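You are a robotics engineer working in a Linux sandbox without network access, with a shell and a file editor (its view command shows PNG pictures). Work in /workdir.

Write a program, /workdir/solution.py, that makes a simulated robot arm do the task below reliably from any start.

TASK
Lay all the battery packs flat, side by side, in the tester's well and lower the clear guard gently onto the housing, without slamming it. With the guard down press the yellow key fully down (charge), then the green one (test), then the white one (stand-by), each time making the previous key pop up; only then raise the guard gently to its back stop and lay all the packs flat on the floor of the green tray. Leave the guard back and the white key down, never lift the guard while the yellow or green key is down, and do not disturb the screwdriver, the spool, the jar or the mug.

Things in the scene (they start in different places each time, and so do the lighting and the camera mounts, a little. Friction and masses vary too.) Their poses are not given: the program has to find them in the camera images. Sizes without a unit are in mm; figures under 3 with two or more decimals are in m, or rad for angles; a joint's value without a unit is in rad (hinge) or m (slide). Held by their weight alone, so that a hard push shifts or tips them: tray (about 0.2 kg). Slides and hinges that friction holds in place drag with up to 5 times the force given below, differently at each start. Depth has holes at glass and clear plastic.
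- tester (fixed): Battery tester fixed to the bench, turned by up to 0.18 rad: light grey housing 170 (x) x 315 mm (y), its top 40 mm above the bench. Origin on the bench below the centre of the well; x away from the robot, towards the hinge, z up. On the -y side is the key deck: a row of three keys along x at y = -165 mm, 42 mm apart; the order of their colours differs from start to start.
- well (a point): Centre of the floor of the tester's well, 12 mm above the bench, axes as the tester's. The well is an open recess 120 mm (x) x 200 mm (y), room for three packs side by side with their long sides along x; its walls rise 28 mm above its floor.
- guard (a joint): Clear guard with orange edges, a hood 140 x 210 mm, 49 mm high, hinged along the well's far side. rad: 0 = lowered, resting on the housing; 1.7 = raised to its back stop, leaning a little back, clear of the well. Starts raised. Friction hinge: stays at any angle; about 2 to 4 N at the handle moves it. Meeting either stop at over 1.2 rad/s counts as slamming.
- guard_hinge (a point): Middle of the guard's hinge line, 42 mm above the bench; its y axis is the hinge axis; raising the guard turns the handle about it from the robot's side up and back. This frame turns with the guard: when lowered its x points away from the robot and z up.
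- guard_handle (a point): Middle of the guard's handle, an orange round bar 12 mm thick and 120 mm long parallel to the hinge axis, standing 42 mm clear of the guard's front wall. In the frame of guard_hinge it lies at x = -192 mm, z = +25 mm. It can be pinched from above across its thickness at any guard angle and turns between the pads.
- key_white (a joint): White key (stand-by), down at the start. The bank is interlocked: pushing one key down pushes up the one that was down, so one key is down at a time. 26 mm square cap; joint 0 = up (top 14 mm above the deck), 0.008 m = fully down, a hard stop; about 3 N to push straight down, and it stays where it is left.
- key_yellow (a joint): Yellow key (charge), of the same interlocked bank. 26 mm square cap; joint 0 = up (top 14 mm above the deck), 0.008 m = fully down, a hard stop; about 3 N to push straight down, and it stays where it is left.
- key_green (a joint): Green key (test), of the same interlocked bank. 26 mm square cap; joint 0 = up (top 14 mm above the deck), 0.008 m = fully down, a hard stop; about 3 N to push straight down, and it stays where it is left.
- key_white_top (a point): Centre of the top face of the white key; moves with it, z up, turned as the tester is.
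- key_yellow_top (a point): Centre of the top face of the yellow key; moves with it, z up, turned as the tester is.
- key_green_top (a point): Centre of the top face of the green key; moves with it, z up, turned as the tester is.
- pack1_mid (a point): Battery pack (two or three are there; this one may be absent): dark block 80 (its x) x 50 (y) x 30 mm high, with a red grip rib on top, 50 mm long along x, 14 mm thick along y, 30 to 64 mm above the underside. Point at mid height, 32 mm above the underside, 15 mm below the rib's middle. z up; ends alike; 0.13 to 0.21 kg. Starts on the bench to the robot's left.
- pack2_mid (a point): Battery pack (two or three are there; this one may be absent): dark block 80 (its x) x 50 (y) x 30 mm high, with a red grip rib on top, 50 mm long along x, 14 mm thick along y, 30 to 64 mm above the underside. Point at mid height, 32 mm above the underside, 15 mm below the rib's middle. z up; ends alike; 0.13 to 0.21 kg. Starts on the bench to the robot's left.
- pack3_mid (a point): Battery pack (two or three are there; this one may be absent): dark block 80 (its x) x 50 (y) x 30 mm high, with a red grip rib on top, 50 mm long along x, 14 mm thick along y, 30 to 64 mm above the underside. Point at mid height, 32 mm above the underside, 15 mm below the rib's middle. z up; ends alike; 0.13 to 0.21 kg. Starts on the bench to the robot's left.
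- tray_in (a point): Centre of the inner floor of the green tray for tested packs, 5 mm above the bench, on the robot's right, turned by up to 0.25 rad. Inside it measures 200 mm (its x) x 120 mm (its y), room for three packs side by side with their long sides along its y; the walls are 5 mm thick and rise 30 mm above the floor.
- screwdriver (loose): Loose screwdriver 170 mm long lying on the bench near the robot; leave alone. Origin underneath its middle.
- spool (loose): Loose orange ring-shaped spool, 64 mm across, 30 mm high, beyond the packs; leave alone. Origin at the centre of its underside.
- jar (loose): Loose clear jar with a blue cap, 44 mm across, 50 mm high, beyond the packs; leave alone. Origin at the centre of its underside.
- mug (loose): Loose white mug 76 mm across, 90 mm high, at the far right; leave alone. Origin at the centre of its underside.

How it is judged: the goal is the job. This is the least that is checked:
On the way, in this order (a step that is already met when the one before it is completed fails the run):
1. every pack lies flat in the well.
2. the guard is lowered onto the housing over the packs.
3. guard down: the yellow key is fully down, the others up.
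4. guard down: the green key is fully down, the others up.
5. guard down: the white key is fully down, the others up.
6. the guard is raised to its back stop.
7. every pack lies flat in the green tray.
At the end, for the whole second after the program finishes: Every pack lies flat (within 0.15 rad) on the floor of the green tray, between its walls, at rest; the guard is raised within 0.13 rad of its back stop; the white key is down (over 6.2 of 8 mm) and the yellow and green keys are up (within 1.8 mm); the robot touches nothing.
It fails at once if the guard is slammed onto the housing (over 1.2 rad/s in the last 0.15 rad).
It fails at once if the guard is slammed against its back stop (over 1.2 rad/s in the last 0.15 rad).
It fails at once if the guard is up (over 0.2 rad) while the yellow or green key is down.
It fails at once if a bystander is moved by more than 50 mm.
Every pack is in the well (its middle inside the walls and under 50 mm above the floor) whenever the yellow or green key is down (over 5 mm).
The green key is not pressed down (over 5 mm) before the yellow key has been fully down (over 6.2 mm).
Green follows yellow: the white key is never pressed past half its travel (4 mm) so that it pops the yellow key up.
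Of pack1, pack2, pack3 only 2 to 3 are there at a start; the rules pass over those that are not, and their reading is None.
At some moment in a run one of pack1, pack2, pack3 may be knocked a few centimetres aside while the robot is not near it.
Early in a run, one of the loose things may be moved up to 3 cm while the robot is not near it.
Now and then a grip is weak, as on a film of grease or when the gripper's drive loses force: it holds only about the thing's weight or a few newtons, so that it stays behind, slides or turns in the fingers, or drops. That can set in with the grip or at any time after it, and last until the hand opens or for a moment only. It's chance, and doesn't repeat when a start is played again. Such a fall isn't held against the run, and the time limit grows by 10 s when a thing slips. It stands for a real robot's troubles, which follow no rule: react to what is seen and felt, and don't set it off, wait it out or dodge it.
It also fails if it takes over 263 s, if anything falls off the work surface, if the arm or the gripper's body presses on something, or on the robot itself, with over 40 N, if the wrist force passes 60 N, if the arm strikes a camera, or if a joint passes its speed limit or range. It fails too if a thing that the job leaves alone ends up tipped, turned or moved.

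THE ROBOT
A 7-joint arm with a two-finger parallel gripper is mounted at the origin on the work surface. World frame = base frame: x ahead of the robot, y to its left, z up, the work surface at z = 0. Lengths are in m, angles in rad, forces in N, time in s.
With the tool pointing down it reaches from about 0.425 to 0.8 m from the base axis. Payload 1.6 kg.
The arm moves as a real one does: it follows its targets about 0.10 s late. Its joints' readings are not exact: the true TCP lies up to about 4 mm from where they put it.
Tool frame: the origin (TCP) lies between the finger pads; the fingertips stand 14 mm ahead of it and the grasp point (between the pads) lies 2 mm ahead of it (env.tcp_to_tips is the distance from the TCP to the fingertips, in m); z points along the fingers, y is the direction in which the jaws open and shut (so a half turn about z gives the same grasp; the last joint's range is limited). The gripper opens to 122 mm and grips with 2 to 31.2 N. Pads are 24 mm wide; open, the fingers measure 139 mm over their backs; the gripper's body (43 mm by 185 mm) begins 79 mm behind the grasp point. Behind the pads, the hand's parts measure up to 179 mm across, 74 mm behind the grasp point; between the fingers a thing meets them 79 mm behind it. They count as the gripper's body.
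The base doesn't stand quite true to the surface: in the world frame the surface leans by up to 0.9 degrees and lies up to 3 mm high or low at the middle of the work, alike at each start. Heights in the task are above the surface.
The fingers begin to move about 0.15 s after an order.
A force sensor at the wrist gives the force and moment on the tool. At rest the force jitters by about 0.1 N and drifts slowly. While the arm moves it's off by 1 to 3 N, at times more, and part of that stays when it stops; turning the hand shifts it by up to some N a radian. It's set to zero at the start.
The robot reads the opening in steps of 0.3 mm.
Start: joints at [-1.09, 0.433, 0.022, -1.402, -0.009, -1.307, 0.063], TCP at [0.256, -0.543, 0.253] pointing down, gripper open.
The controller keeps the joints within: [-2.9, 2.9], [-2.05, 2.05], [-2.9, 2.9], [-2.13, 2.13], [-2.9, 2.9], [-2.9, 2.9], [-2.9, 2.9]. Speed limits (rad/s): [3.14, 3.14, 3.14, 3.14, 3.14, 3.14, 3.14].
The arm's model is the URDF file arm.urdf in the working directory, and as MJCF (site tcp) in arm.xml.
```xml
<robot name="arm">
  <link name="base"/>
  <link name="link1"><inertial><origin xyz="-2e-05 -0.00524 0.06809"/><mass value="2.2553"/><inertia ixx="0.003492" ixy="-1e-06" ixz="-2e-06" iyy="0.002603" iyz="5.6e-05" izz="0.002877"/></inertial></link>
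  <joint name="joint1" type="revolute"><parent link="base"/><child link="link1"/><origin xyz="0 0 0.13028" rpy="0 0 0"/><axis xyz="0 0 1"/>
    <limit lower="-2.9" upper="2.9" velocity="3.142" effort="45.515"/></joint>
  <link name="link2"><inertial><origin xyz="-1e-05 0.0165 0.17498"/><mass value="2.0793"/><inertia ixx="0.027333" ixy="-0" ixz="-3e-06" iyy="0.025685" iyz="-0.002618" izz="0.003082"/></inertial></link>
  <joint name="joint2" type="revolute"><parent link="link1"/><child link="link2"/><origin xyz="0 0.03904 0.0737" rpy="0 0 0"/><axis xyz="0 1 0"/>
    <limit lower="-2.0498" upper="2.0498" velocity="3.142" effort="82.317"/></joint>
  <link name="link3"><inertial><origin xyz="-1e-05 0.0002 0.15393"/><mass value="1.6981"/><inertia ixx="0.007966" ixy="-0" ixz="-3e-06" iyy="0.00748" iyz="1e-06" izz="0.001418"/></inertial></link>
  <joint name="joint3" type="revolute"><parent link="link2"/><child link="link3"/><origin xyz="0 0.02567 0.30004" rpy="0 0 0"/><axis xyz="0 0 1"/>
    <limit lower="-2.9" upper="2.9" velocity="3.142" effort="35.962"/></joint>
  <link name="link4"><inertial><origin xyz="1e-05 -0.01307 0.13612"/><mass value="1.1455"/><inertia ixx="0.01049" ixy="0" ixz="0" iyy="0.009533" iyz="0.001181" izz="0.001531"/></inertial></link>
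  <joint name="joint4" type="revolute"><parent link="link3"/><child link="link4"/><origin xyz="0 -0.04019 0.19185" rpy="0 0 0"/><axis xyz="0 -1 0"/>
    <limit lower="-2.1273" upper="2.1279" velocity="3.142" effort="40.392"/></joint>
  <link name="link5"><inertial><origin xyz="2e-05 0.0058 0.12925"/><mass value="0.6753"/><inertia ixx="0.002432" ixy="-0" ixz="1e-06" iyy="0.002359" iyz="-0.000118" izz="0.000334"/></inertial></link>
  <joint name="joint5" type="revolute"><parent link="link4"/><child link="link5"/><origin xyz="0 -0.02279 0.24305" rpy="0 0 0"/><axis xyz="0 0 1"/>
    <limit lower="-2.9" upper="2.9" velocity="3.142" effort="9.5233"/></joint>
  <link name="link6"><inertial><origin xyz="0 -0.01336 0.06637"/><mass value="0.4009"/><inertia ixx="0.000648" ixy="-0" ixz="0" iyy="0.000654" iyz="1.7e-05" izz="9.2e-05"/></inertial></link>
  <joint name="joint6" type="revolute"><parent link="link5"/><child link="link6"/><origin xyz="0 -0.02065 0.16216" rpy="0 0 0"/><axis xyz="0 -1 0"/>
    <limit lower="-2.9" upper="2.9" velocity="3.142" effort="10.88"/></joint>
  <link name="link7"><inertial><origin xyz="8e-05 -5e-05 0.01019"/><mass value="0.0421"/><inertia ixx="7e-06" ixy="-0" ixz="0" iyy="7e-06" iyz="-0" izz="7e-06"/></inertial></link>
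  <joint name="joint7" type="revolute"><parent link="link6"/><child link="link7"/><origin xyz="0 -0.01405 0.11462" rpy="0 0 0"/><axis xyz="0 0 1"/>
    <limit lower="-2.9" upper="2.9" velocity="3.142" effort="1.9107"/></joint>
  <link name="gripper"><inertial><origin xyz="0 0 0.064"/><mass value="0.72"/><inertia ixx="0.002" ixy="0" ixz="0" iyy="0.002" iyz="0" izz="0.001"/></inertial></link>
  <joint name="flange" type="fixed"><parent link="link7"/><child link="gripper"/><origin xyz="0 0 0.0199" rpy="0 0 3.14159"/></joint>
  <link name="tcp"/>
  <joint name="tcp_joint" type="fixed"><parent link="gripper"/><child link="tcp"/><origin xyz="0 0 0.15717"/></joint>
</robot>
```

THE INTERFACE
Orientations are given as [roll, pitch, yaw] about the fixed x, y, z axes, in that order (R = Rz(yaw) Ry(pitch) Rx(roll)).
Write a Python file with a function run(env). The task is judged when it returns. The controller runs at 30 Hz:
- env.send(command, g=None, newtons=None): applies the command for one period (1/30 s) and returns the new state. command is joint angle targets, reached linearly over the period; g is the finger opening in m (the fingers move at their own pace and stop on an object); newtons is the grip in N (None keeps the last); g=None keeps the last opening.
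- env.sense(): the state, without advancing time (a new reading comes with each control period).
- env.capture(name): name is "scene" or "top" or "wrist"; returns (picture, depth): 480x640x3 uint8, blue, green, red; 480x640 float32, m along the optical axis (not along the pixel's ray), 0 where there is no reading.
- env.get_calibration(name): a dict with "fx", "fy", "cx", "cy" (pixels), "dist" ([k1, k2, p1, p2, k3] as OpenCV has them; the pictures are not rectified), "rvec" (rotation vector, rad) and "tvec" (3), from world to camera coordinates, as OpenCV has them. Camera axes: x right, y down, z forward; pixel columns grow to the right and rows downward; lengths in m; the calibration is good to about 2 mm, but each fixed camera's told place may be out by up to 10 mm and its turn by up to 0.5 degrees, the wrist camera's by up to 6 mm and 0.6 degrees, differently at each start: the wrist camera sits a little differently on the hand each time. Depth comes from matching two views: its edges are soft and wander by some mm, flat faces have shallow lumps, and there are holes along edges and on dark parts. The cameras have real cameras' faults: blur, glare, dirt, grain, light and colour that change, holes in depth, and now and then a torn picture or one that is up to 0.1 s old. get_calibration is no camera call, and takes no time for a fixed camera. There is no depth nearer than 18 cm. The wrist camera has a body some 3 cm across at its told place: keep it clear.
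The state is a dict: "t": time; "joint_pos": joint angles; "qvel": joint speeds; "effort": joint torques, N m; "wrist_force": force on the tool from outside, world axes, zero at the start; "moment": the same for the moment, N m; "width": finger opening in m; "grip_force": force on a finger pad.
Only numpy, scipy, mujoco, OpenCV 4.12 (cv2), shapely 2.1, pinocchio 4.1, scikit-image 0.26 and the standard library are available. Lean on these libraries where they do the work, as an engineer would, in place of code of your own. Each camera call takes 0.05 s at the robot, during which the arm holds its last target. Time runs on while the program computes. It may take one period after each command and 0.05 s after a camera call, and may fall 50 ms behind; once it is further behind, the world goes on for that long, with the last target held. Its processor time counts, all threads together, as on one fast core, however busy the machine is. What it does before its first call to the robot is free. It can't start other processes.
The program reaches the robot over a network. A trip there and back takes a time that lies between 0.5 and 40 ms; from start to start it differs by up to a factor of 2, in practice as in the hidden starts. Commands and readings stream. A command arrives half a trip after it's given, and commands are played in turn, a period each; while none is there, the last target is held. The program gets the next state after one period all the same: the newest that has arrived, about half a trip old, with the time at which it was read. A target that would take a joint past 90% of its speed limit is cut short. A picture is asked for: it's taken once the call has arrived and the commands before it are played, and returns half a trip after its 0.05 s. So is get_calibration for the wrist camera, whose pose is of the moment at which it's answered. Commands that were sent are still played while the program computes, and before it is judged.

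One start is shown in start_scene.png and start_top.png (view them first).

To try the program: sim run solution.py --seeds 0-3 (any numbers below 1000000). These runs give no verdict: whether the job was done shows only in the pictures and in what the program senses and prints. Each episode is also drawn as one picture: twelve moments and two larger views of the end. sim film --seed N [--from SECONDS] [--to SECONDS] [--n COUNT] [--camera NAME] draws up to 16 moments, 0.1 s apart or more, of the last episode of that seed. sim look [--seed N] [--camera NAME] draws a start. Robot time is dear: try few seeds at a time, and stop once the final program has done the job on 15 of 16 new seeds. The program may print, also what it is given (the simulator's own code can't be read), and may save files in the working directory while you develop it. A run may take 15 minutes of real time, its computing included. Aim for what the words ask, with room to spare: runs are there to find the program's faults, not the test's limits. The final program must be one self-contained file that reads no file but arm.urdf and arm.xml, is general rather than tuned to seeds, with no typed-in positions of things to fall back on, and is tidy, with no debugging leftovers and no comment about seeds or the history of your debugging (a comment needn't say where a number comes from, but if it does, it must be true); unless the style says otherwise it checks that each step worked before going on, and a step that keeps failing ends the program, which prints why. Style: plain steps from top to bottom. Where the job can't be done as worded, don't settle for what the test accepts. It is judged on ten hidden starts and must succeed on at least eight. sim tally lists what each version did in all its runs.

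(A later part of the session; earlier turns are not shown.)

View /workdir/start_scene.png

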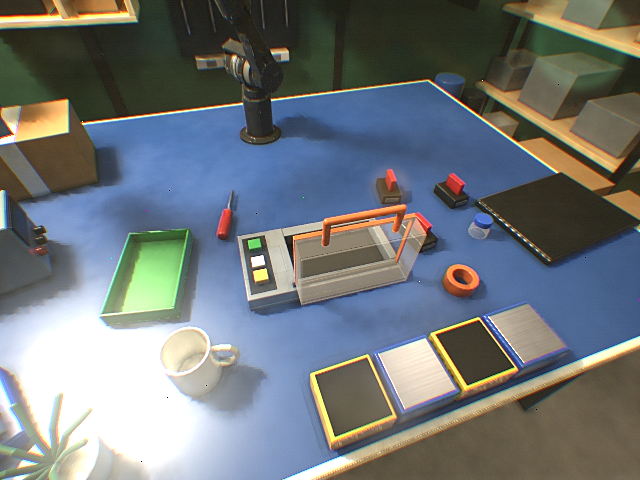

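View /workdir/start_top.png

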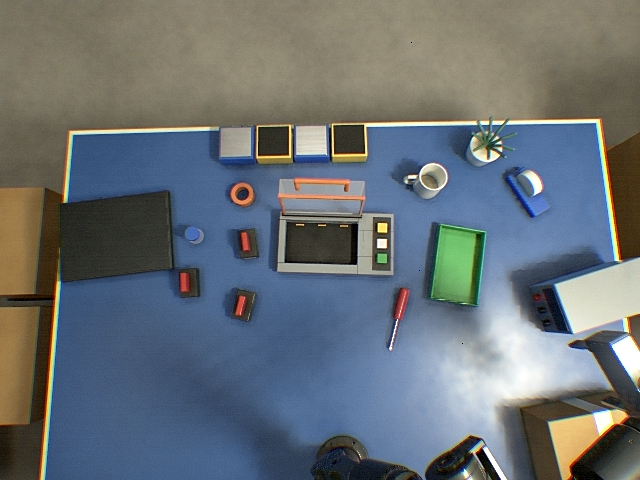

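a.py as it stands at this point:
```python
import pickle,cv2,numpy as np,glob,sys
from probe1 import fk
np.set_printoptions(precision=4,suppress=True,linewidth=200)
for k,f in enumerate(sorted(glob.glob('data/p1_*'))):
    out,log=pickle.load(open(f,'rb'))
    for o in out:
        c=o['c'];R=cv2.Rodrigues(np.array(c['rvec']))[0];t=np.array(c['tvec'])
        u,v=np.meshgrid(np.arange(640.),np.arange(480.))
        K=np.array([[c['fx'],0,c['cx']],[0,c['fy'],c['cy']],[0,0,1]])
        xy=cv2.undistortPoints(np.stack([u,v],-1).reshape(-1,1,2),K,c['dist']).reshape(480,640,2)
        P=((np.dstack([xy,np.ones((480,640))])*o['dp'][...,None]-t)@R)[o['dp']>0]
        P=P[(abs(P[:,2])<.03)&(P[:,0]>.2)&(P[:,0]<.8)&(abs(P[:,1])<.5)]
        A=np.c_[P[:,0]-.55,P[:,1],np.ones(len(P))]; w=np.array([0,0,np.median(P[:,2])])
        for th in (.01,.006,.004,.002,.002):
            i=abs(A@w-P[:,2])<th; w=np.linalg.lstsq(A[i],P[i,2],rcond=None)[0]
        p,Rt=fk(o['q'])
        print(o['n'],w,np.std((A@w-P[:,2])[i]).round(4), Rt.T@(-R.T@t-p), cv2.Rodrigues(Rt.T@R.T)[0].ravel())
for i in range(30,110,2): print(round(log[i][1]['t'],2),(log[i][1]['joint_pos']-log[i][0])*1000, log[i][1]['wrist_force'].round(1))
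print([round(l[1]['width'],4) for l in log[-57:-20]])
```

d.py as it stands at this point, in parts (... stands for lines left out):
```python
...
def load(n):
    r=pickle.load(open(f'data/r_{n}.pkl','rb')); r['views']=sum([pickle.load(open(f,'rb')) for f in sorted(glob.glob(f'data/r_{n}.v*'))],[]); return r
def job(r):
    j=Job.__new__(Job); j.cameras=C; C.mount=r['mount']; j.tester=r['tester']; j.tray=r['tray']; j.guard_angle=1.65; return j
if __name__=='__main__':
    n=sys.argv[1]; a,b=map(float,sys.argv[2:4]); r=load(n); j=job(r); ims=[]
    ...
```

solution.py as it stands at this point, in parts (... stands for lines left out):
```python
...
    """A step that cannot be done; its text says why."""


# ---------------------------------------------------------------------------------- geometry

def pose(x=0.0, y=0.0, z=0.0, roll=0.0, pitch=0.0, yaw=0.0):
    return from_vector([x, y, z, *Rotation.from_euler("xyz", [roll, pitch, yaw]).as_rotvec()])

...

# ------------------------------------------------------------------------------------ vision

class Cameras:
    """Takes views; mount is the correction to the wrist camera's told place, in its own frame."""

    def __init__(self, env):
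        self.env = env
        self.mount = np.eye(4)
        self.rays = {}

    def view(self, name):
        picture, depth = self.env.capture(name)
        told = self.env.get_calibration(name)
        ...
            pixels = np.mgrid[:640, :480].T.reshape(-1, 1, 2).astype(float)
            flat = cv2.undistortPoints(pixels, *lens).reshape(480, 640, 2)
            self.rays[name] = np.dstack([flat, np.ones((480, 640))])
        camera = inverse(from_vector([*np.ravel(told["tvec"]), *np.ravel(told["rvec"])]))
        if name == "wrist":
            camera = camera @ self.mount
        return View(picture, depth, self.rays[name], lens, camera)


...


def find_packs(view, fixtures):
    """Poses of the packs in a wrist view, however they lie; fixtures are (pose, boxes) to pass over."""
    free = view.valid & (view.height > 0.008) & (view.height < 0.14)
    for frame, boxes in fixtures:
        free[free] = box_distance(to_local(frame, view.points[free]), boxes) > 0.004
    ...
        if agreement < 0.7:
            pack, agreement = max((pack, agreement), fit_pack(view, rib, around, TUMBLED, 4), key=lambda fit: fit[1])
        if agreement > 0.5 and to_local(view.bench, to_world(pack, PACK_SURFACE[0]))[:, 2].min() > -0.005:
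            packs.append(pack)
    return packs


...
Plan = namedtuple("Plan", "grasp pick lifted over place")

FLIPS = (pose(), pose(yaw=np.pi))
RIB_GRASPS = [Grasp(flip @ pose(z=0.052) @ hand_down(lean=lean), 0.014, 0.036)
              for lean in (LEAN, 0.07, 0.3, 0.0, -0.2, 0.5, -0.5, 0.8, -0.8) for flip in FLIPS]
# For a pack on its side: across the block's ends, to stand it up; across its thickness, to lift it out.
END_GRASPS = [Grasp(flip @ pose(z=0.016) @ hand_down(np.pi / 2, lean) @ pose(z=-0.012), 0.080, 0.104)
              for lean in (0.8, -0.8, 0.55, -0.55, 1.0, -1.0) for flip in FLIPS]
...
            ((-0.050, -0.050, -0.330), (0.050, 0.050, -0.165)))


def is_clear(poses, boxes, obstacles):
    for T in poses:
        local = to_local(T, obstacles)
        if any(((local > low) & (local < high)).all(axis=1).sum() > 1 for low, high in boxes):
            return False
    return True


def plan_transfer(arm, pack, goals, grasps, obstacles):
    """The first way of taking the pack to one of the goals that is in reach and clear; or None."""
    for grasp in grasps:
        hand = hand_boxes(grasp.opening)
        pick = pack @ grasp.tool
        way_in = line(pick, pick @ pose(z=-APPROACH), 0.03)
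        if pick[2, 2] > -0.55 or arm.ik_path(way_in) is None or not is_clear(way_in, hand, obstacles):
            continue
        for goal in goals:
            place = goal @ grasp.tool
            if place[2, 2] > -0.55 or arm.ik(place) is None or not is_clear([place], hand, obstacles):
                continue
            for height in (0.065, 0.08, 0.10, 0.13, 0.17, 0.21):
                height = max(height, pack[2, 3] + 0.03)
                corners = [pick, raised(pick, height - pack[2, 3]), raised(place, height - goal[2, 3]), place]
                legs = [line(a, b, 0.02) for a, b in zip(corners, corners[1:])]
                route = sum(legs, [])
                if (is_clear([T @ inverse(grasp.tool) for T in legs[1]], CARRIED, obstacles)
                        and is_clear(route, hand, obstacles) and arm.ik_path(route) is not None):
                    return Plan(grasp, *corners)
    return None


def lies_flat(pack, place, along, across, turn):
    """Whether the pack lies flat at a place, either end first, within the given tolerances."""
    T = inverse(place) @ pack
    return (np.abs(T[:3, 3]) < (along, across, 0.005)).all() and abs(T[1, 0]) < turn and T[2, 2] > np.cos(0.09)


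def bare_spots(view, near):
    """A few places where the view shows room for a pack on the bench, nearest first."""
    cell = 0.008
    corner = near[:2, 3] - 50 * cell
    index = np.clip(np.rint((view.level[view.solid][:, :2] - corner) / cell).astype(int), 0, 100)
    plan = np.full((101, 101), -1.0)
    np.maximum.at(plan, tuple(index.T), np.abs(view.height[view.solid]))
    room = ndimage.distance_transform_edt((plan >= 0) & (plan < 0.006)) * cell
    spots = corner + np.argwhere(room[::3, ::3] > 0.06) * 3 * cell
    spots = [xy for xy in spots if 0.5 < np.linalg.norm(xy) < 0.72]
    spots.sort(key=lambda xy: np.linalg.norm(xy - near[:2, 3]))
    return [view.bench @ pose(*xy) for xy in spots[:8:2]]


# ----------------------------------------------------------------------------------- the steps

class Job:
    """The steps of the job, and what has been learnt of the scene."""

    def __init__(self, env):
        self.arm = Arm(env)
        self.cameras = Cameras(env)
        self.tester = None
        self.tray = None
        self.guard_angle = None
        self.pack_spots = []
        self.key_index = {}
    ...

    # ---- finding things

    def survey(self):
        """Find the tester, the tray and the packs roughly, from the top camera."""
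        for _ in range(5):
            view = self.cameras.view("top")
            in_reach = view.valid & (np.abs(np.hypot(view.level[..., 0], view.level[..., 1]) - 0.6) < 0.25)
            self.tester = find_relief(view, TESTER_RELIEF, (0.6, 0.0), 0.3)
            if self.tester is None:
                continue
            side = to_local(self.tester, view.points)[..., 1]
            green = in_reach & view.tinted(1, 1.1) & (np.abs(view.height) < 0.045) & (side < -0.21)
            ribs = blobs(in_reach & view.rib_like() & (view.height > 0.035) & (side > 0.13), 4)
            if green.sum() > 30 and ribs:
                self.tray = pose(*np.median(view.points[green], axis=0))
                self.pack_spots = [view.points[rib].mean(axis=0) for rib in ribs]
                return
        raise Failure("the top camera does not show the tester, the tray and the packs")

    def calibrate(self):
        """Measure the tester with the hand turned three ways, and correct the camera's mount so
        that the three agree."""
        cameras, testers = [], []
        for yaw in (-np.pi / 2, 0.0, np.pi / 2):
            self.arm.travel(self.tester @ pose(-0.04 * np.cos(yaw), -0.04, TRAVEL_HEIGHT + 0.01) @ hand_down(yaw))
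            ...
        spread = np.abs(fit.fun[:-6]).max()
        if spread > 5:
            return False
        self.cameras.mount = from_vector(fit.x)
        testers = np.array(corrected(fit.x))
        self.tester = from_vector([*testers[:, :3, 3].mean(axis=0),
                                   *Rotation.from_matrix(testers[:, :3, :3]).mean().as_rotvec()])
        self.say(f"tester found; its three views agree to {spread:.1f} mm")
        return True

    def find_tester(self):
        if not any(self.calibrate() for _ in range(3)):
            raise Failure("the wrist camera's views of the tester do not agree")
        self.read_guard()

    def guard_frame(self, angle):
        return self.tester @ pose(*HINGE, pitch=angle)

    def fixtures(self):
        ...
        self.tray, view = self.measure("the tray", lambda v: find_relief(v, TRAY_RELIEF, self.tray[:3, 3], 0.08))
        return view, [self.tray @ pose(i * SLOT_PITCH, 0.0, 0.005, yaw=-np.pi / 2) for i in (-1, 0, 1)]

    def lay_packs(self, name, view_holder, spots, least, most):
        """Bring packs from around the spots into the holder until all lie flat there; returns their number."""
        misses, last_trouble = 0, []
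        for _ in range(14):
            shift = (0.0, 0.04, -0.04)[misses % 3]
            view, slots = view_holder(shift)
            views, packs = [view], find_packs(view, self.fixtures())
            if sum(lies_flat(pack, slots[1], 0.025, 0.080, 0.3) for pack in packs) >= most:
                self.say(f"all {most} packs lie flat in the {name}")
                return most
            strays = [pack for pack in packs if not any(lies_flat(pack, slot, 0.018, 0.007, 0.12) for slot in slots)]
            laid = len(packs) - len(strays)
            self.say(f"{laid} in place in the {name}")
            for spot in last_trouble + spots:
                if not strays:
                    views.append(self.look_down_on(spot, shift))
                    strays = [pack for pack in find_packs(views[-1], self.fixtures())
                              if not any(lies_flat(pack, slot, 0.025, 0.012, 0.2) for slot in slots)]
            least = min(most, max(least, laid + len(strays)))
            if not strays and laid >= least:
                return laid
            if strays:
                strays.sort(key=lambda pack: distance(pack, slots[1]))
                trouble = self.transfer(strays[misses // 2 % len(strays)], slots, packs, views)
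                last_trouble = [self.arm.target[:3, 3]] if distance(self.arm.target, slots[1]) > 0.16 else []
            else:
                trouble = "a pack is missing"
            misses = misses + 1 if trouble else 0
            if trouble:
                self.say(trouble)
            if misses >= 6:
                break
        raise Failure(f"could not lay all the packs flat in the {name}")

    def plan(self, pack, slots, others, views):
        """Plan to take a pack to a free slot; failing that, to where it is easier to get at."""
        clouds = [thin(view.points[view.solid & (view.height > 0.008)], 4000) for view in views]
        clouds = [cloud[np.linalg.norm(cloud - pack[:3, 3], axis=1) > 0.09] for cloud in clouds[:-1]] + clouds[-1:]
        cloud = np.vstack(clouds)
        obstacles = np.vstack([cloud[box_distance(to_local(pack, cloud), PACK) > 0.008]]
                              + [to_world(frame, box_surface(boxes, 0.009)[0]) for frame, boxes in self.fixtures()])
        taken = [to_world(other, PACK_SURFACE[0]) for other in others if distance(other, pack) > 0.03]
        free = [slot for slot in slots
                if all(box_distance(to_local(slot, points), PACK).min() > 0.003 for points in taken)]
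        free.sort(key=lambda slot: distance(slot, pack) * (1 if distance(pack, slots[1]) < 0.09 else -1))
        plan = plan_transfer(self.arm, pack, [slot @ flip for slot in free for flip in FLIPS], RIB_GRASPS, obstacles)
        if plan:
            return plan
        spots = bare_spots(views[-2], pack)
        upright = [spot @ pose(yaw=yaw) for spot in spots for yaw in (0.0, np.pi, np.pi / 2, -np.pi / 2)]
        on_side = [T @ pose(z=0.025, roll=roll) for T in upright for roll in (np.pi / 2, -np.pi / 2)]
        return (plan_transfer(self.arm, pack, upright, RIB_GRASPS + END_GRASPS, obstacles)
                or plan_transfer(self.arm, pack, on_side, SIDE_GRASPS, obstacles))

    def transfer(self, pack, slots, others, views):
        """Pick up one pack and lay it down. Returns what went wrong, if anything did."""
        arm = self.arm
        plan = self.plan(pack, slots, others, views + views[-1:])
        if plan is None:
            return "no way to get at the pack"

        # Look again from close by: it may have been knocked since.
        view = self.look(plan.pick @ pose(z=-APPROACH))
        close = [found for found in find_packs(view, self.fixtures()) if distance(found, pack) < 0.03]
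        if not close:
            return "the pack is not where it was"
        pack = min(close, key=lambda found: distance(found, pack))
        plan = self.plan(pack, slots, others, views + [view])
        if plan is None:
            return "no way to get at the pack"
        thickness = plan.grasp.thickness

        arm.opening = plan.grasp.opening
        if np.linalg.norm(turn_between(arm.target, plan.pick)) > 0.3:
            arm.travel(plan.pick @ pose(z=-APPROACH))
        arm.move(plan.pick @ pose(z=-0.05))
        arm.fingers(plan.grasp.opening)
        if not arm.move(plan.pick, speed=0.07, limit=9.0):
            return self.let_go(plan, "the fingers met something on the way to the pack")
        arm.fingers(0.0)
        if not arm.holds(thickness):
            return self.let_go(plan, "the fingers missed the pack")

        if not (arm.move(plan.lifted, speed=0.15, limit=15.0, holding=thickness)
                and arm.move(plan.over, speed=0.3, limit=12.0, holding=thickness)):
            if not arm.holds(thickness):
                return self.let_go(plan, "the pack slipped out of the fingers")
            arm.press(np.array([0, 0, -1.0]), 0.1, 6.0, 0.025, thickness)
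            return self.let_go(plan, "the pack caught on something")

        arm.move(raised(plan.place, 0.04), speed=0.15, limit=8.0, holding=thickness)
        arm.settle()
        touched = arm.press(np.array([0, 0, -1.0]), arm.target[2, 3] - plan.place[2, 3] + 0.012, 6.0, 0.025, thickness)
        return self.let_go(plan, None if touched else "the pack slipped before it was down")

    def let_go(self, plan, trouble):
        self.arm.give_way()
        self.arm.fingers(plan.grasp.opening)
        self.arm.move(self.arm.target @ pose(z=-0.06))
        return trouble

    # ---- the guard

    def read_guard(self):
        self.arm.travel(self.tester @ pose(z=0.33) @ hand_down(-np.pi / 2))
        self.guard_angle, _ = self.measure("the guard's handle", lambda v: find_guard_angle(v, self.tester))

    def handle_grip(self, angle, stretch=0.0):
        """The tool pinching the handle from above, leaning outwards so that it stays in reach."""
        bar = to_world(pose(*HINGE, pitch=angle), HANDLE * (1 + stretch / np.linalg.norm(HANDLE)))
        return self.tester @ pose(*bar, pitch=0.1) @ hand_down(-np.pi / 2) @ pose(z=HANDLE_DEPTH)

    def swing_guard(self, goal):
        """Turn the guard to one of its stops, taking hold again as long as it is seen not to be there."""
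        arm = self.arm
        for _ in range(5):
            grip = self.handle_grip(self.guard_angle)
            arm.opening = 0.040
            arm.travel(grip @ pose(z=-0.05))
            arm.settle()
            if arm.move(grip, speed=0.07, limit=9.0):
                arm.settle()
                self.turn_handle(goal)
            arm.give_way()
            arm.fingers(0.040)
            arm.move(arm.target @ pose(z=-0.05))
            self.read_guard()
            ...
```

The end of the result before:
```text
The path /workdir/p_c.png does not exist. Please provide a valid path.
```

```bash
cd /workdir; sed -i 's/im\[:,x\]=220/im[:,min(x,W-1)]=220/' plot.py; python d.py 5623_208 14 118 b >/dev/null; python d.py 5877_434 30 125 d > /dev/null
```

View /workdir/p_b.png

View /workdir/p_d.png

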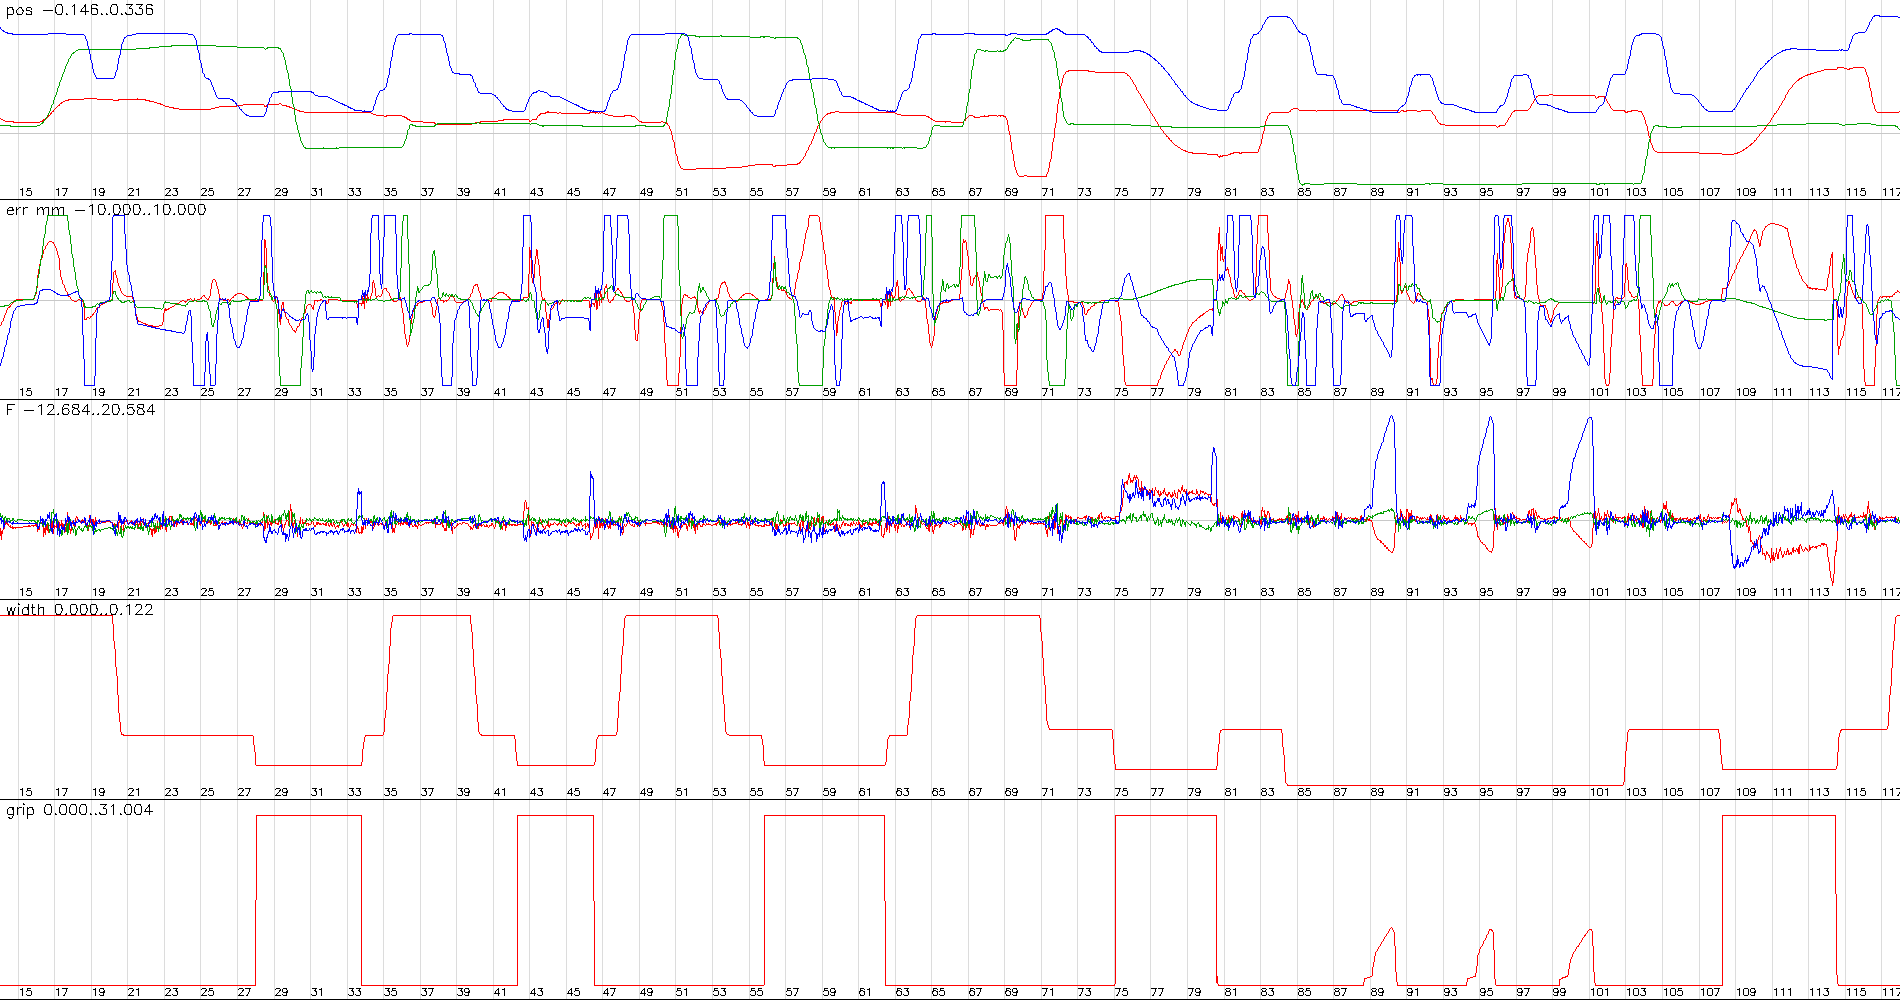

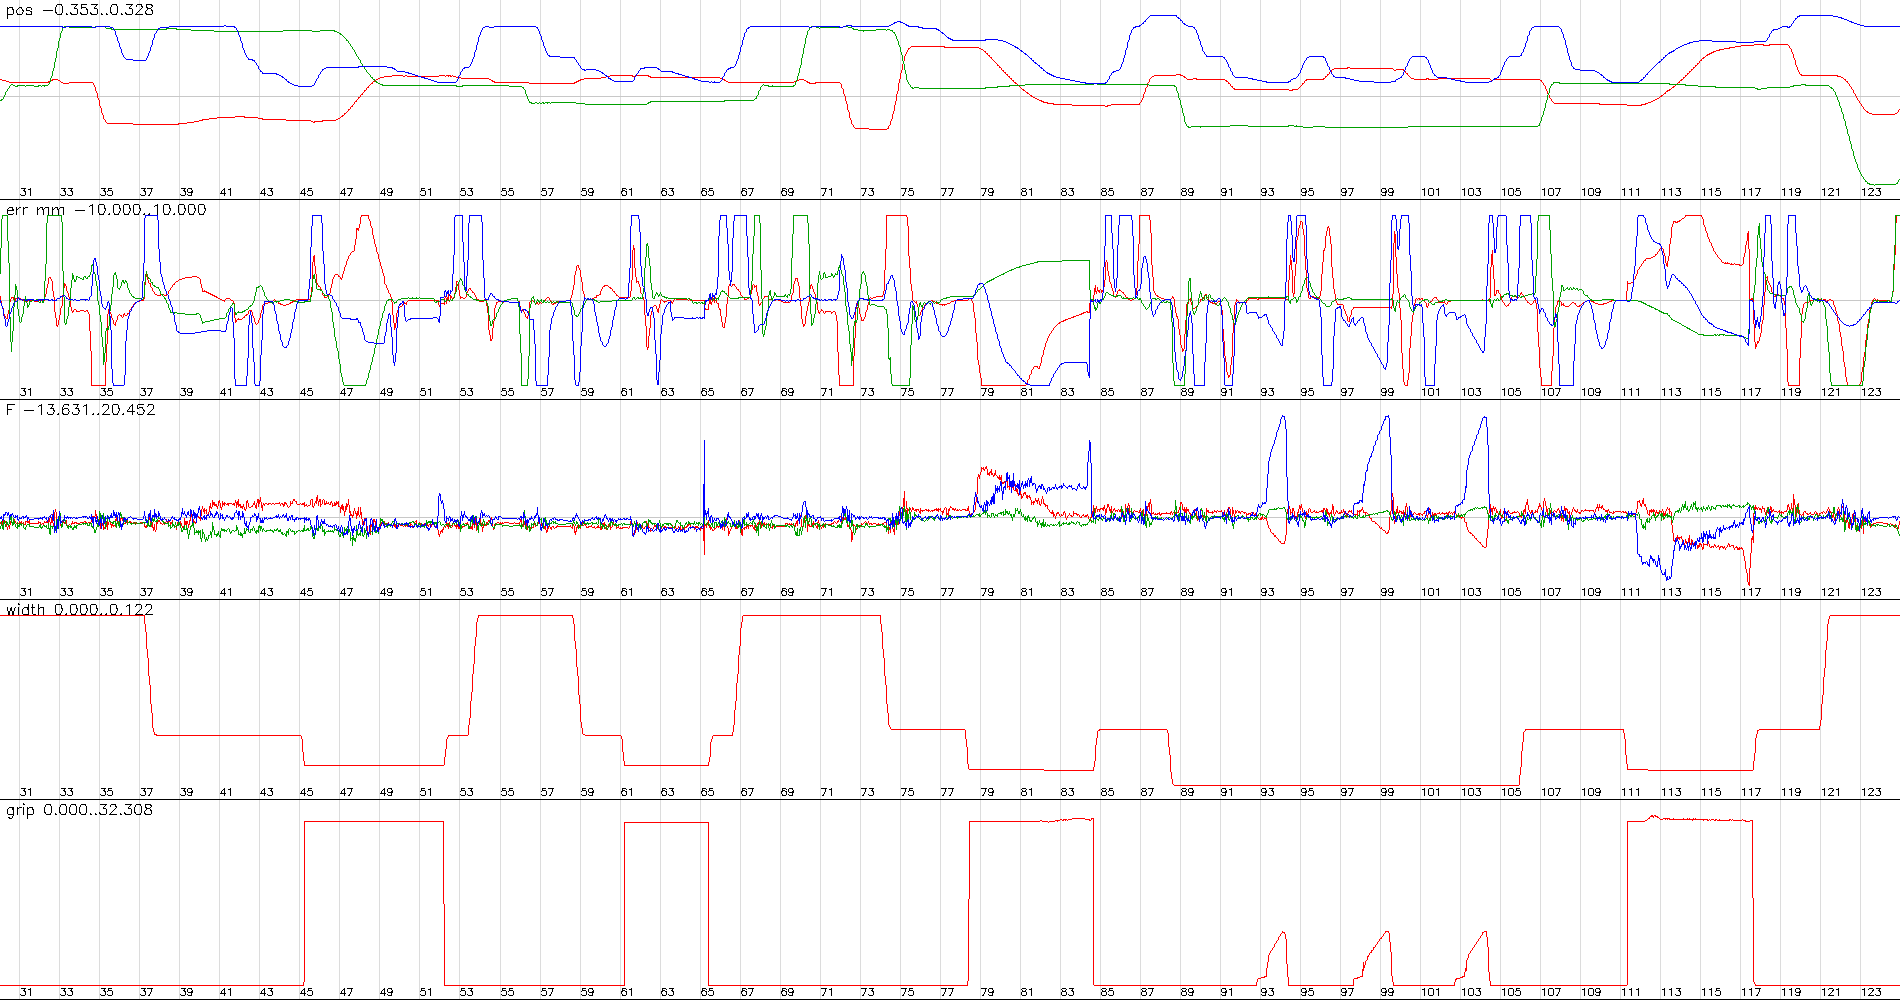

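```bash
cd /workdir; python - <<'E'
s=open('solution.py').read()
def rep(a,b):
    global s
    assert s.count(a)==1,(a,s.count(a)); s=s.replace(a,b)
def between(a,b,new):
    global s
    i=s.index(a); j=s.index(b,i); s=s[:i]+new+s[j:]

between('class Cameras:','    def view(self, name):','''class Cameras:
    """Takes views; mounts are the corrections to the cameras' told places, in their own frames."""

    def __init__(self, env):
        self.env = env
        self.mounts = {"top": np.eye(4), "wrist": np.eye(4)}
        self.rays = {}

''')
rep('''        if name == "wrist":
            camera = camera @ self.mount
        return View(picture, depth, self.rays[name], lens, camera)''','''        return View(picture, depth, self.rays[name], lens, camera @ self.mounts[name])''')
rep('''    """Poses of the packs in a wrist view, however they lie; fixtures are (pose, boxes) to pass over."""''',
'''    """Poses of the packs in a wrist view, however they lie; fixtures are (pose, boxes) to pass over.
    A pack's ends are alike: its x is taken to point ahead or to the right."""''')
rep('''            packs.append(pack)
''','''            packs.append(pack if pack[0, 0] > 0.5 * pack[1, 0] else pack @ pose(yaw=np.pi))
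''')
between('RIB_GRASPS = [','# For a pack on its side','''RIB_GRASPS = [Grasp(flip @ pose(z=0.052 + 0.004 * abs(lean)) @ hand_down(lean=lean), 0.014, 0.036)
              for leans in ((LEAN, 0.07, 0.3, 0.0), (-0.2, 0.5, -0.5, 0.8, -0.8)) for flip in FLIPS for lean in leans]
''')
between('def is_clear(','def bare_spots(','''def is_clear(poses, boxes, obstacles):
    """Whether the boxes, carried through the poses, take in no more than a stray obstacle point."""
    lowest, highest = np.min(boxes, axis=(0, 1)), np.max(boxes, axis=(0, 1))
    for T in poses:
        local = to_local(T, obstacles)
        local = local[((local > lowest) & (local < highest)).all(axis=1)]
        if np.sum(box_distance(local, boxes) < 0) > 1:
            return False
    return True


def plan_transfer(arm, pack, goals, grasps, obstacles):
    """The first way of taking the pack to one of the goals that is in reach and clear; or None.
    The pack is carried as low as the things under it allow, so that it has not far to fall."""
    for grasp in grasps:
        hand = hand_boxes(grasp.opening)
        pick = pack @ grasp.tool
        way_in = line(pick, pick @ pose(z=-APPROACH), 0.03)
        if pick[2, 2] > -0.55 or arm.ik_path(way_in) is None or not is_clear(way_in, hand, obstacles):
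            continue
        for goal in goals:
            place = goal @ grasp.tool
            if place[2, 2] > -0.55 or np.linalg.norm(turn_between(pick, place)) > 2.3:
                continue
            if arm.ik(place) is None or not is_clear(line(place, place @ pose(z=-0.06), 0.03), hand, obstacles):
                continue
            for height in (0.065, 0.08, 0.10, 0.13, 0.17, 0.21):
                height = max(height, pack[2, 3] + 0.03)
                corners = [pick, raised(pick, height - pack[2, 3]), raised(place, height - goal[2, 3]), place]
                legs = [line(a, b, 0.02) for a, b in zip(corners, corners[1:])]
                route = sum(legs, [])
                if is_clear([T @ inverse(grasp.tool) for T in legs[1]], CARRIED, obstacles) \\
                        and is_clear(route, hand, obstacles):
                    if arm.ik_path(route) is not None:
                        return Plan(grasp, *corners)
                    break
    return None


def lies_in(pack, slots):
    """Whether the pack lies flat on the floor that has these slots, in line with them."""
    T = inverse(slots[1]) @ pack
    return (np.abs(T[:3, 3]) < (0.025, 0.080, 0.005)).all() and abs(T[1, 0]) < 0.3 and T[2, 2] > np.cos(0.09)


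def free_slots(slots, pack, packs):
    """The slots that no other pack is in the way of. For a pack that is there already the nearest
    comes first, otherwise the farthest, so that later packs need not pass over it."""
    taken = [to_world(other, PACK_SURFACE[0]) for other in packs if distance(other, pack) > 0.03]
    free = [slot for slot in slots
            if all(box_distance(to_local(slot, points), PACK).min() > 0.004 for points in taken)]
    return sorted(free, key=lambda slot: distance(slot, pack), reverse=bool(distance(pack, slots[1]) > 0.09))


''')
between('    def survey(self):','    def calibrate(self):','''    def survey(self):
        """Find the tester, the tray and the packs roughly, from the top camera."""
        for _ in range(5):
            view = self.cameras.view("top")
            self.tester = find_relief(view, TESTER_RELIEF, (0.6, 0.0), 0.3)
            if self.tester is None:
                continue
            self.tester_in_top = inverse(view.camera) @ self.tester
            radius = np.hypot(view.level[..., 0], view.level[..., 1])
            in_reach = view.valid & (radius > 0.35) & (radius < 0.78)
            side = to_local(self.tester, view.points)[..., 1]
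            green = in_reach & view.tinted(1, 1.1) & (np.abs(view.height) < 0.045) & (side < -0.21)
            ribs = blobs(in_reach & view.rib_like() & (view.height > 0.035) & (side > 0.13), 4)
            if green.sum() > 30 and ribs:
                self.tray = pose(*np.median(view.points[green][:, :2], axis=0))
                spots = [view.points[rib].mean(axis=0) for rib in sorted(ribs, key=np.sum)[-3:]]
                self.pack_spots = sorted(spots, key=lambda spot: np.linalg.norm(spot - self.tester[:3, 3]))
                return
        raise Failure("the top camera does not show the tester, the tray and the packs")

''')
rep("        self.cameras.mount = from_vector(fit.x)\n","        self.cameras.mounts[\"wrist\"] = from_vector(fit.x)\n")
rep('''    def find_tester(self):
        if not any(self.calibrate() for _ in range(3)):
            raise Failure("the wrist camera's views of the tester do not agree")
''','''    def find_tester(self):
        """Measure the tester and its guard, and bring the top camera into line with that."""
        if not any(self.calibrate() for _ in range(3)):
            raise Failure("the wrist camera's views of the tester do not agree")
        told = self.cameras.told_pose("top")
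        self.cameras.mounts["top"] = inverse(told) @ self.tester @ inverse(self.tester_in_top)
''')
rep('''        camera = inverse(from_vector([*np.ravel(told["tvec"]), *np.ravel(told["rvec"])]))
        return View(picture, depth, self.rays[name], lens, camera @ self.mounts[name])''',
'''        camera = inverse(from_vector([*np.ravel(told["tvec"]), *np.ravel(told["rvec"])]))
        return View(picture, depth, self.rays[name], lens, camera @ self.mounts[name])''')
rep('''        told = self.cameras.told_pose("top")
        self.cameras.mounts["top"] = inverse(told) @ self.tester @ inverse(self.tester_in_top)
''','''        self.cameras.mounts["top"] = inverse(self.top_camera) @ self.tester @ inverse(rough) @ self.top_camera
''')
rep('''that."""
        if not any(self.calibrate()''','''that."""
        rough = self.tester
        if not any(self.calibrate()''')
rep("            self.tester_in_top = inverse(view.camera) @ self.tester\n","            self.top_camera = view.camera\n")
rep("        self.tester = None\n        self.tray = None\n","        self.top_camera = None\n        self.tester = None\n        self.tray = None\n")

between('    def lay_packs(self','    # ---- the guard','''    def lay_packs(self, name, view_holder, spots, least, most):
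        """Bring packs from around the spots into a holder until all lie flat there; returns their
        number. Each round starts from a fresh look, which also deals with knocks and drops."""
        misses, last_worked_at = 0, []
        for _ in range(14):
            shift = (0.0, 0.04, -0.04)[misses % 3]
            view, slots = view_holder(shift)
            views, packs = [view], find_packs(view, self.fixtures())
            laid = [pack for pack in packs if lies_in(pack, slots)]
            strays = [pack for pack in packs if not lies_in(pack, slots)]
            self.say(f"{len(laid)} flat in the {name}")
            for spot in last_worked_at + spots:
                if len(laid) < most and not strays:
                    views.append(self.look_down_on(spot, shift))
                    strays = [pack for pack in find_packs(views[-1], self.fixtures()) if not lies_in(pack, slots)]
            least = max(least, len(laid) + sum(distance(pack, slots[1]) > 0.14 for pack in strays))
            if len(laid) >= most or (len(laid) >= least and not strays):
                return len(laid)

            try:
                if not strays:
                    raise Mishap("a pack is missing")
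                pack = sorted(strays, key=lambda pack: distance(pack, slots[1]))[misses // 2 % len(strays)]
                askew = [other for other in laid if min(distance(other, slot) for slot in slots) > 0.008]
                if askew and not free_slots(slots, pack, packs):
                    pack = max(askew, key=lambda other: min(distance(other, slot) for slot in slots))
                    self.say("making room")
                self.transfer(pack, slots, packs, views)
                misses = 0
            except Mishap as mishap:
                self.say(str(mishap))
                misses += 1
                if misses == 6:
                    break
            if strays:
                here = self.arm.target
                last_worked_at = [here[:3, 3]] if np.linalg.norm(here[:2, 3] - slots[1][:2, 3]) > 0.1 else []
        raise Failure(f"could not lay all the packs flat in the {name}")

    def plan(self, pack, slots, packs, wide_views, close_view):
        """Plan to take a pack to a free slot; failing that, to where it is easier to get at."""
        clouds = [thin(view.points[view.solid & (view.height > 0.008)], 4000) for view in wide_views + [close_view]]
        clouds[:-1] = [cloud[np.linalg.norm(cloud - pack[:3, 3], axis=1) > 0.09] for cloud in clouds[:-1]]
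        cloud = np.vstack(clouds)
        obstacles = np.vstack([cloud[box_distance(to_local(pack, cloud), PACK) > 0.008]]
                              + [to_world(frame, box_surface(boxes, 0.009)[0]) for frame, boxes in self.fixtures()])
        goals = [slot @ flip for slot in free_slots(slots, pack, packs) for flip in FLIPS]
        plan = plan_transfer(self.arm, pack, goals, RIB_GRASPS, obstacles)
        if plan is None:
            spots = bare_spots(wide_views[-1], pack)
            upright = [spot @ pose(yaw=yaw) for spot in spots for yaw in (0.0, np.pi, np.pi / 2, -np.pi / 2)]
            on_side = [T @ pose(z=0.025, roll=roll) for T in upright for roll in (np.pi / 2, -np.pi / 2)]
            plan = (plan_transfer(self.arm, pack, upright, RIB_GRASPS + END_GRASPS, obstacles)
                    or plan_transfer(self.arm, pack, on_side, SIDE_GRASPS, obstacles))
        if plan is None:
            raise Mishap("no way to get at the pack")
        return plan

    def transfer(self, pack, slots, packs, views):
        """Pick up one pack and lay it down."""
        arm = self.arm
        plan = self.plan(pack, slots, packs, views, views[-1])

        # Look again from close by: the pack may have been knocked since.
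        view = self.look(plan.pick @ pose(z=-APPROACH))
        close = [found for found in find_packs(view, self.fixtures()) if distance(found, pack) < 0.03]
        if not close:
            raise Mishap("the pack is not where it was")
        pack = close[0]
        plan = self.plan(pack, slots, packs, views, view)
        thickness = plan.grasp.thickness

        arm.opening = plan.grasp.opening
        if np.linalg.norm(turn_between(arm.target, plan.pick)) > 0.3:
            arm.travel(plan.pick @ pose(z=-APPROACH))
        arm.move(plan.pick @ pose(z=-0.05))
        arm.fingers(plan.grasp.opening)
        try:
            if not arm.move(plan.pick, speed=0.07, limit=9.0):
                raise Mishap("the fingers met something on the way to the pack")
            arm.fingers(0.0)
            if not arm.holds(thickness):
                raise Mishap("the fingers missed the pack")
            laid = (self.carry(plan.lifted, 0.15, thickness)
                    and not self.knocked(slots, packs, pack)
                    and self.carry(plan.over, 0.3, thickness)
                    and self.set_down(plan.place, thickness))
            if not laid:
                self.carry(raised(arm.target, plan.lifted[2, 3] - arm.target[2, 3]), 0.15, thickness)
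                self.carry(plan.lifted, 0.3, thickness)
                self.set_down(plan.pick, thickness)
                raise Mishap("the way was not clear; the pack is put back")
        finally:
            arm.give_way()
            arm.fingers(plan.grasp.opening)
            arm.move(arm.target @ pose(z=-0.06))

    def carry(self, tool, speed, thickness, limit=13.0):
        """Move with a pack in hand; False if it runs into something."""
        arrived = self.arm.move(tool, speed, limit=limit, holding=thickness)
        if not self.arm.holds(thickness):
            raise Mishap("the pack slipped out of the fingers")
        return arrived

    def set_down(self, tool, thickness):
        """Lower the pack until it is felt to stand; False if that is on top of something."""
        arm = self.arm
        self.carry(raised(tool, 0.035), 0.15, thickness, limit=8.0)
        arm.settle()
        if not arm.press(np.array([0, 0, -1.0]), arm.target[2, 3] - tool[2, 3] + 0.012, 6.0, 0.025, thickness):
            raise Mishap("the pack slipped before it was down")
        return arm.tool[2, 3] - tool[2, 3] < 0.023

    def knocked(self, slots, packs, held):
        """Whether the top camera shows a rib in the holder where there was none at the last look."""
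        if distance(held, slots[1]) < 0.14:
            return False
        view = self.cameras.view("top")
        local = to_local(slots[1], view.points)
        inside = (np.abs(local[..., :2]) < (0.055, 0.095)).all(axis=-1) & (local[..., 2] > 0.025)
        known = [to_local(slots[1], to_world(pack, np.mean(RIB, axis=0))) for pack in packs]
        return any(all(abs(local[rib][:, 1].mean() - middle[1]) > 0.016 for middle in known)
                   for rib in blobs(inside & view.rib_like(), 8))

''')
rep('''

# ---------------------------------------------------------------------------------- geometry''','''

class Mishap(Exception):
    """A try at moving a pack that went wrong; it is worth looking and trying again."""


# ---------------------------------------------------------------------------------- geometry''')
open('solution.py','w').write(s)
E
sed -i 's/j.cameras.mount\[:3,3\]/j.cameras.mounts["wrist"][:3,3]/; s/mount=j.cameras.mount)/mounts=j.cameras.mounts)/' wrap.txt
sed -i "s/C.mount=r\['mount'\]/C.mounts=r.get('mounts') or dict(top=np.eye(4),wrist=r['mount'])/" d.py
python - <<'E'
s=open('/workdir/wrap.txt').read()
s=s.replace("g = HOOK(rec, q, g); t","g, n = HOOK(rec, q, g, n); t").replace("def HOOK(rec, q, g): return g","def HOOK(rec, q, g, n): return g, n")
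open('/workdir/wrap.txt','w').write(s)
E
cat > drops.txt <<'E'

ST = dict(fired=set(), until=-1, kind=None)
def HOOK(rec, q, g, n):
    j = rec['job']
    if not rec['steps'] or j.guard_angle is None: return g, n
    st = rec['steps'][-1][2]
    if g > 0.001: ST['kind'] = None; return g, n
    if ST['kind'] == 'drop': return (0.03 if st['t'] < ST['until'] else g), n
    if ST['kind'] == 'weak': return g, 2.0
    T = j.arm.fk(st['joint_pos']); p = to_local(j.tester, T[:3, 3]); pt = to_local(j.tray, T[:3, 3])
    k = int(j.tester[0, 3] * 1e3) % 4 if VARIANT is None else VARIANT
    ev = {}
    if abs(st['width'] - 0.014) < 0.0012 and p[2] > 0.1:
        if not j.key_index: ev['in'] = (p[1] < Y_IN and p[1] > 0.08, 'drop')
        else: ev['out'] = (pt[1] < Y_OUT and pt[1] > 0.04, 'drop')
    if abs(st['width'] - 0.012) < 0.001 and j.guard_angle is not None and abs(p[1]) < 0.01 and p[2] > 0.09 and WEAK:
        if not j.key_index: ev['g1'] = (p[2] < 0.2, 'weak')
        else: ev['g2'] = (p[2] > 0.1 and abs(T[1, 1]) < 0.5, 'weak')
    for name, (c, kind) in ev.items():
        if c and name not in ST['fired']:
            ST['fired'].add(name); ST['kind'] = kind; ST['until'] = st['t'] + 0.15; j.say(f'### forced {kind} {name} at {np.round(p, 3)}')
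    return g, n
VARIANT = 0
E
mk(){ cat solution.py wrap.txt drops.txt > dev$1.py; echo "Y_IN, Y_OUT, WEAK = $2, $3, $4" >> dev$1.py; }
mk A 0.185 0.14 True; mk B 0.14 0.11 False
cat solution.py wrap.txt > dev.py; rm data/r_*
(sim run devA.py --seeds 2,7 > outA.txt 2>&1 &) ; sim run devB.py --seeds 4,8 > outB.txt 2>&1; sleep 45; cat outA.txt outB.txt
```

```text
seed 2: ran (87.48 s, 6.07 s of it while the program computed)
  peaks (forces smoothed over 0.04 s; joint_speed as a share of its limit): {'wrist_N': 8.0, 'joint_speed': 0.58}
  printed:
       8.8 s  tester found; its three views agree to 0.5 mm
      15.4 s  0 flat in the well
      23.6 s  ### forced drop in at [-0.022  0.185  0.123]
      25.2 s  the pack slipped out of the fingers
      27.6 s  0 flat in the well
      45.0 s  1 flat in the well
      49.8 s  a pack is missing
      52.1 s  1 flat in the well
      56.6 s  a pack is missing
      59.3 s  1 flat in the well
      64.4 s  a pack is missing
      66.8 s  1 flat in the well
      71.6 s  a pack is missing
      73.9 s  1 flat in the well
      78.3 s  a pack is missing
      81.0 s  1 flat in the well
      86.0 s  a pack is missing
      86.0 s  stopped: could not lay all the packs flat in the well
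    data/r_5803_420 [-1.8 -3.8 -1. ] {'send': 138.1990954875946, 'cap': 36.571255922317505} 191.38389039039612 30
seed 7: stopped at 273.01 s: out of time (273.01 s, 12.38 s of it while the program computed)
  peaks (forces smoothed over 0.04 s; joint_speed as a share of its limit): {'wrist_N': 21.62, 'joint_speed': 0.64}
  printed:
       8.9 s  tester found; its three views agree to 0.3 mm
      15.4 s  0 flat in the well
      23.7 s  ### forced drop in at [-0.026  0.18   0.12 ]
      25.3 s  the pack slipped out of the fingers
      27.4 s  0 flat in the well
      41.4 s  0 flat in the well
      56.5 s  0 flat in the well
      56.5 s  no way to get at the pack
      58.5 s  0 flat in the well
      58.5 s  no way to get at the pack
      60.9 s  0 flat in the well
      60.9 s  no way to get at the pack
      63.0 s  0 flat in the well
      63.0 s  no way to get at the pack
      65.5 s  0 flat in the well
      82.5 s  1 flat in the well
      82.5 s  no way to get at the pack
      84.9 s  1 flat in the well
     103.0 s  1 flat in the well
     118.5 s  2 flat in the well
     139.6 s  3 flat in the well
     147.1 s  ### forced weak g1 at [-0.039 -0.001  0.199]
     150.2 s  guard at 0.75 rad
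     162.0 s  guard at -0.00 rad
     170.0 s  yellow pressed; keys are down by [0.7 7.8 1.5] mm
     175.4 s  green pressed; keys are down by [8.3 0.4 0.9] mm
     180.6 s  white pressed; keys are down by [0.7 0.7 8.5] mm
     187.2 s  ### forced weak g2 at [-0.111  0.     0.102]
     191.0 s  guard at 0.22 rad
     204.3 s  guard at 1.69 rad
     207.5 s  0 flat in the tray
     218.5 s  ### forced drop out at [-0.074 -0.285  0.134]
     220.1 s  the pack slipped out of the fingers
     223.2 s  0 flat in the tray
     243.2 s  1 flat in the tray
     261.3 s  1 flat in the tray
     261.3 s  no way to get at the pack
     263.1 s  1 flat in the tray
     263.1 s  no way to get at the pack
     265.0 s  1 flat in the tray
seed 2 drawn, picture: /workdir/pics/film_11_2.png
seed 7 drawn, picture: /workdir/pics/film_11_7.png
2 run
seed 4: ran (163.72 s, 4.56 s of it while the program computed)
  peaks (forces smoothed over 0.04 s; joint_speed as a share of its limit): {'wrist_N': 21.86, 'joint_speed': 0.58}
  printed:
       8.9 s  tester found; its three views agree to 0.3 mm
      15.3 s  0 flat in the well
      25.6 s  ### forced drop in at [-0.11   0.132  0.126]
      27.1 s  the pack slipped out of the fingers
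      29.3 s  0 flat in the well
      42.2 s  1 flat in the well
      61.3 s  2 flat in the well
      80.5 s  guard at -0.01 rad
      88.2 s  yellow pressed; keys are down by [8.2 0.7 0.6] mm
      93.3 s  green pressed; keys are down by [0.7 0.7 8.2] mm
      98.1 s  white pressed; keys are down by [0.7 8.3 0.7] mm
     112.8 s  guard at 1.69 rad
     115.9 s  0 flat in the tray
     127.0 s  ### forced drop out at [-0.081 -0.293  0.141]
     128.5 s  the pack slipped out of the fingers
     131.4 s  0 flat in the tray
     150.8 s  1 flat in the tray
     153.3 s  a pack is missing
     156.0 s  1 flat in the tray
     158.7 s  a pack is missing
     161.7 s  1 flat in the tray
     162.4 s  stopped: a place to go to is out of reach
    data/r_5723_252 [-1.4  1.5  0.4] {'send': 273.03710651397705, 'cap': 43.89031100273132} 333.9997260570526 37
seed 8: stopped at 263.01 s: out of time (263.01 s, 9.29 s of it while the program computed)
  peaks (forces smoothed over 0.04 s; joint_speed as a share of its limit): {'wrist_N': 22.19, 'joint_speed': 0.61}
  printed:
       8.6 s  tester found; its three views agree to 0.3 mm
      15.0 s  0 flat in the well
      23.3 s  ### forced drop in at [0.008 0.135 0.121]
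      24.8 s  the pack slipped out of the fingers
      26.8 s  0 flat in the well
      41.3 s  0 flat in the well
      56.7 s  0 flat in the well
      56.7 s  no way to get at the pack
      58.9 s  0 flat in the well
      58.9 s  no way to get at the pack
      61.4 s  0 flat in the well
      77.4 s  1 flat in the well
      77.4 s  no way to get at the pack
      79.7 s  1 flat in the well
      79.7 s  no way to get at the pack
      82.0 s  1 flat in the well
      97.0 s  1 flat in the well
     114.3 s  1 flat in the well
     132.2 s  2 flat in the well
     147.0 s  3 flat in the well
     161.3 s  guard at -0.00 rad
     169.4 s  yellow pressed; keys are down by [0.7 1.  7.9] mm
     174.7 s  green pressed; keys are down by [8.3 0.6 0.7] mm
     180.0 s  white pressed; keys are down by [0.7 8.3 0.6] mm
     194.4 s  guard at 1.69 rad
     197.5 s  0 flat in the tray
     208.3 s  ### forced drop out at [-0.103 -0.274  0.137]
     209.8 s  the pack slipped out of the fingers
     212.8 s  0 flat in the tray
     228.5 s  1 flat in the tray
     247.2 s  2 flat in the tray
seed 4 drawn, picture: /workdir/pics/film_13_4.png
seed 8 drawn, picture: /workdir/pics/film_13_8.png
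2 run
```

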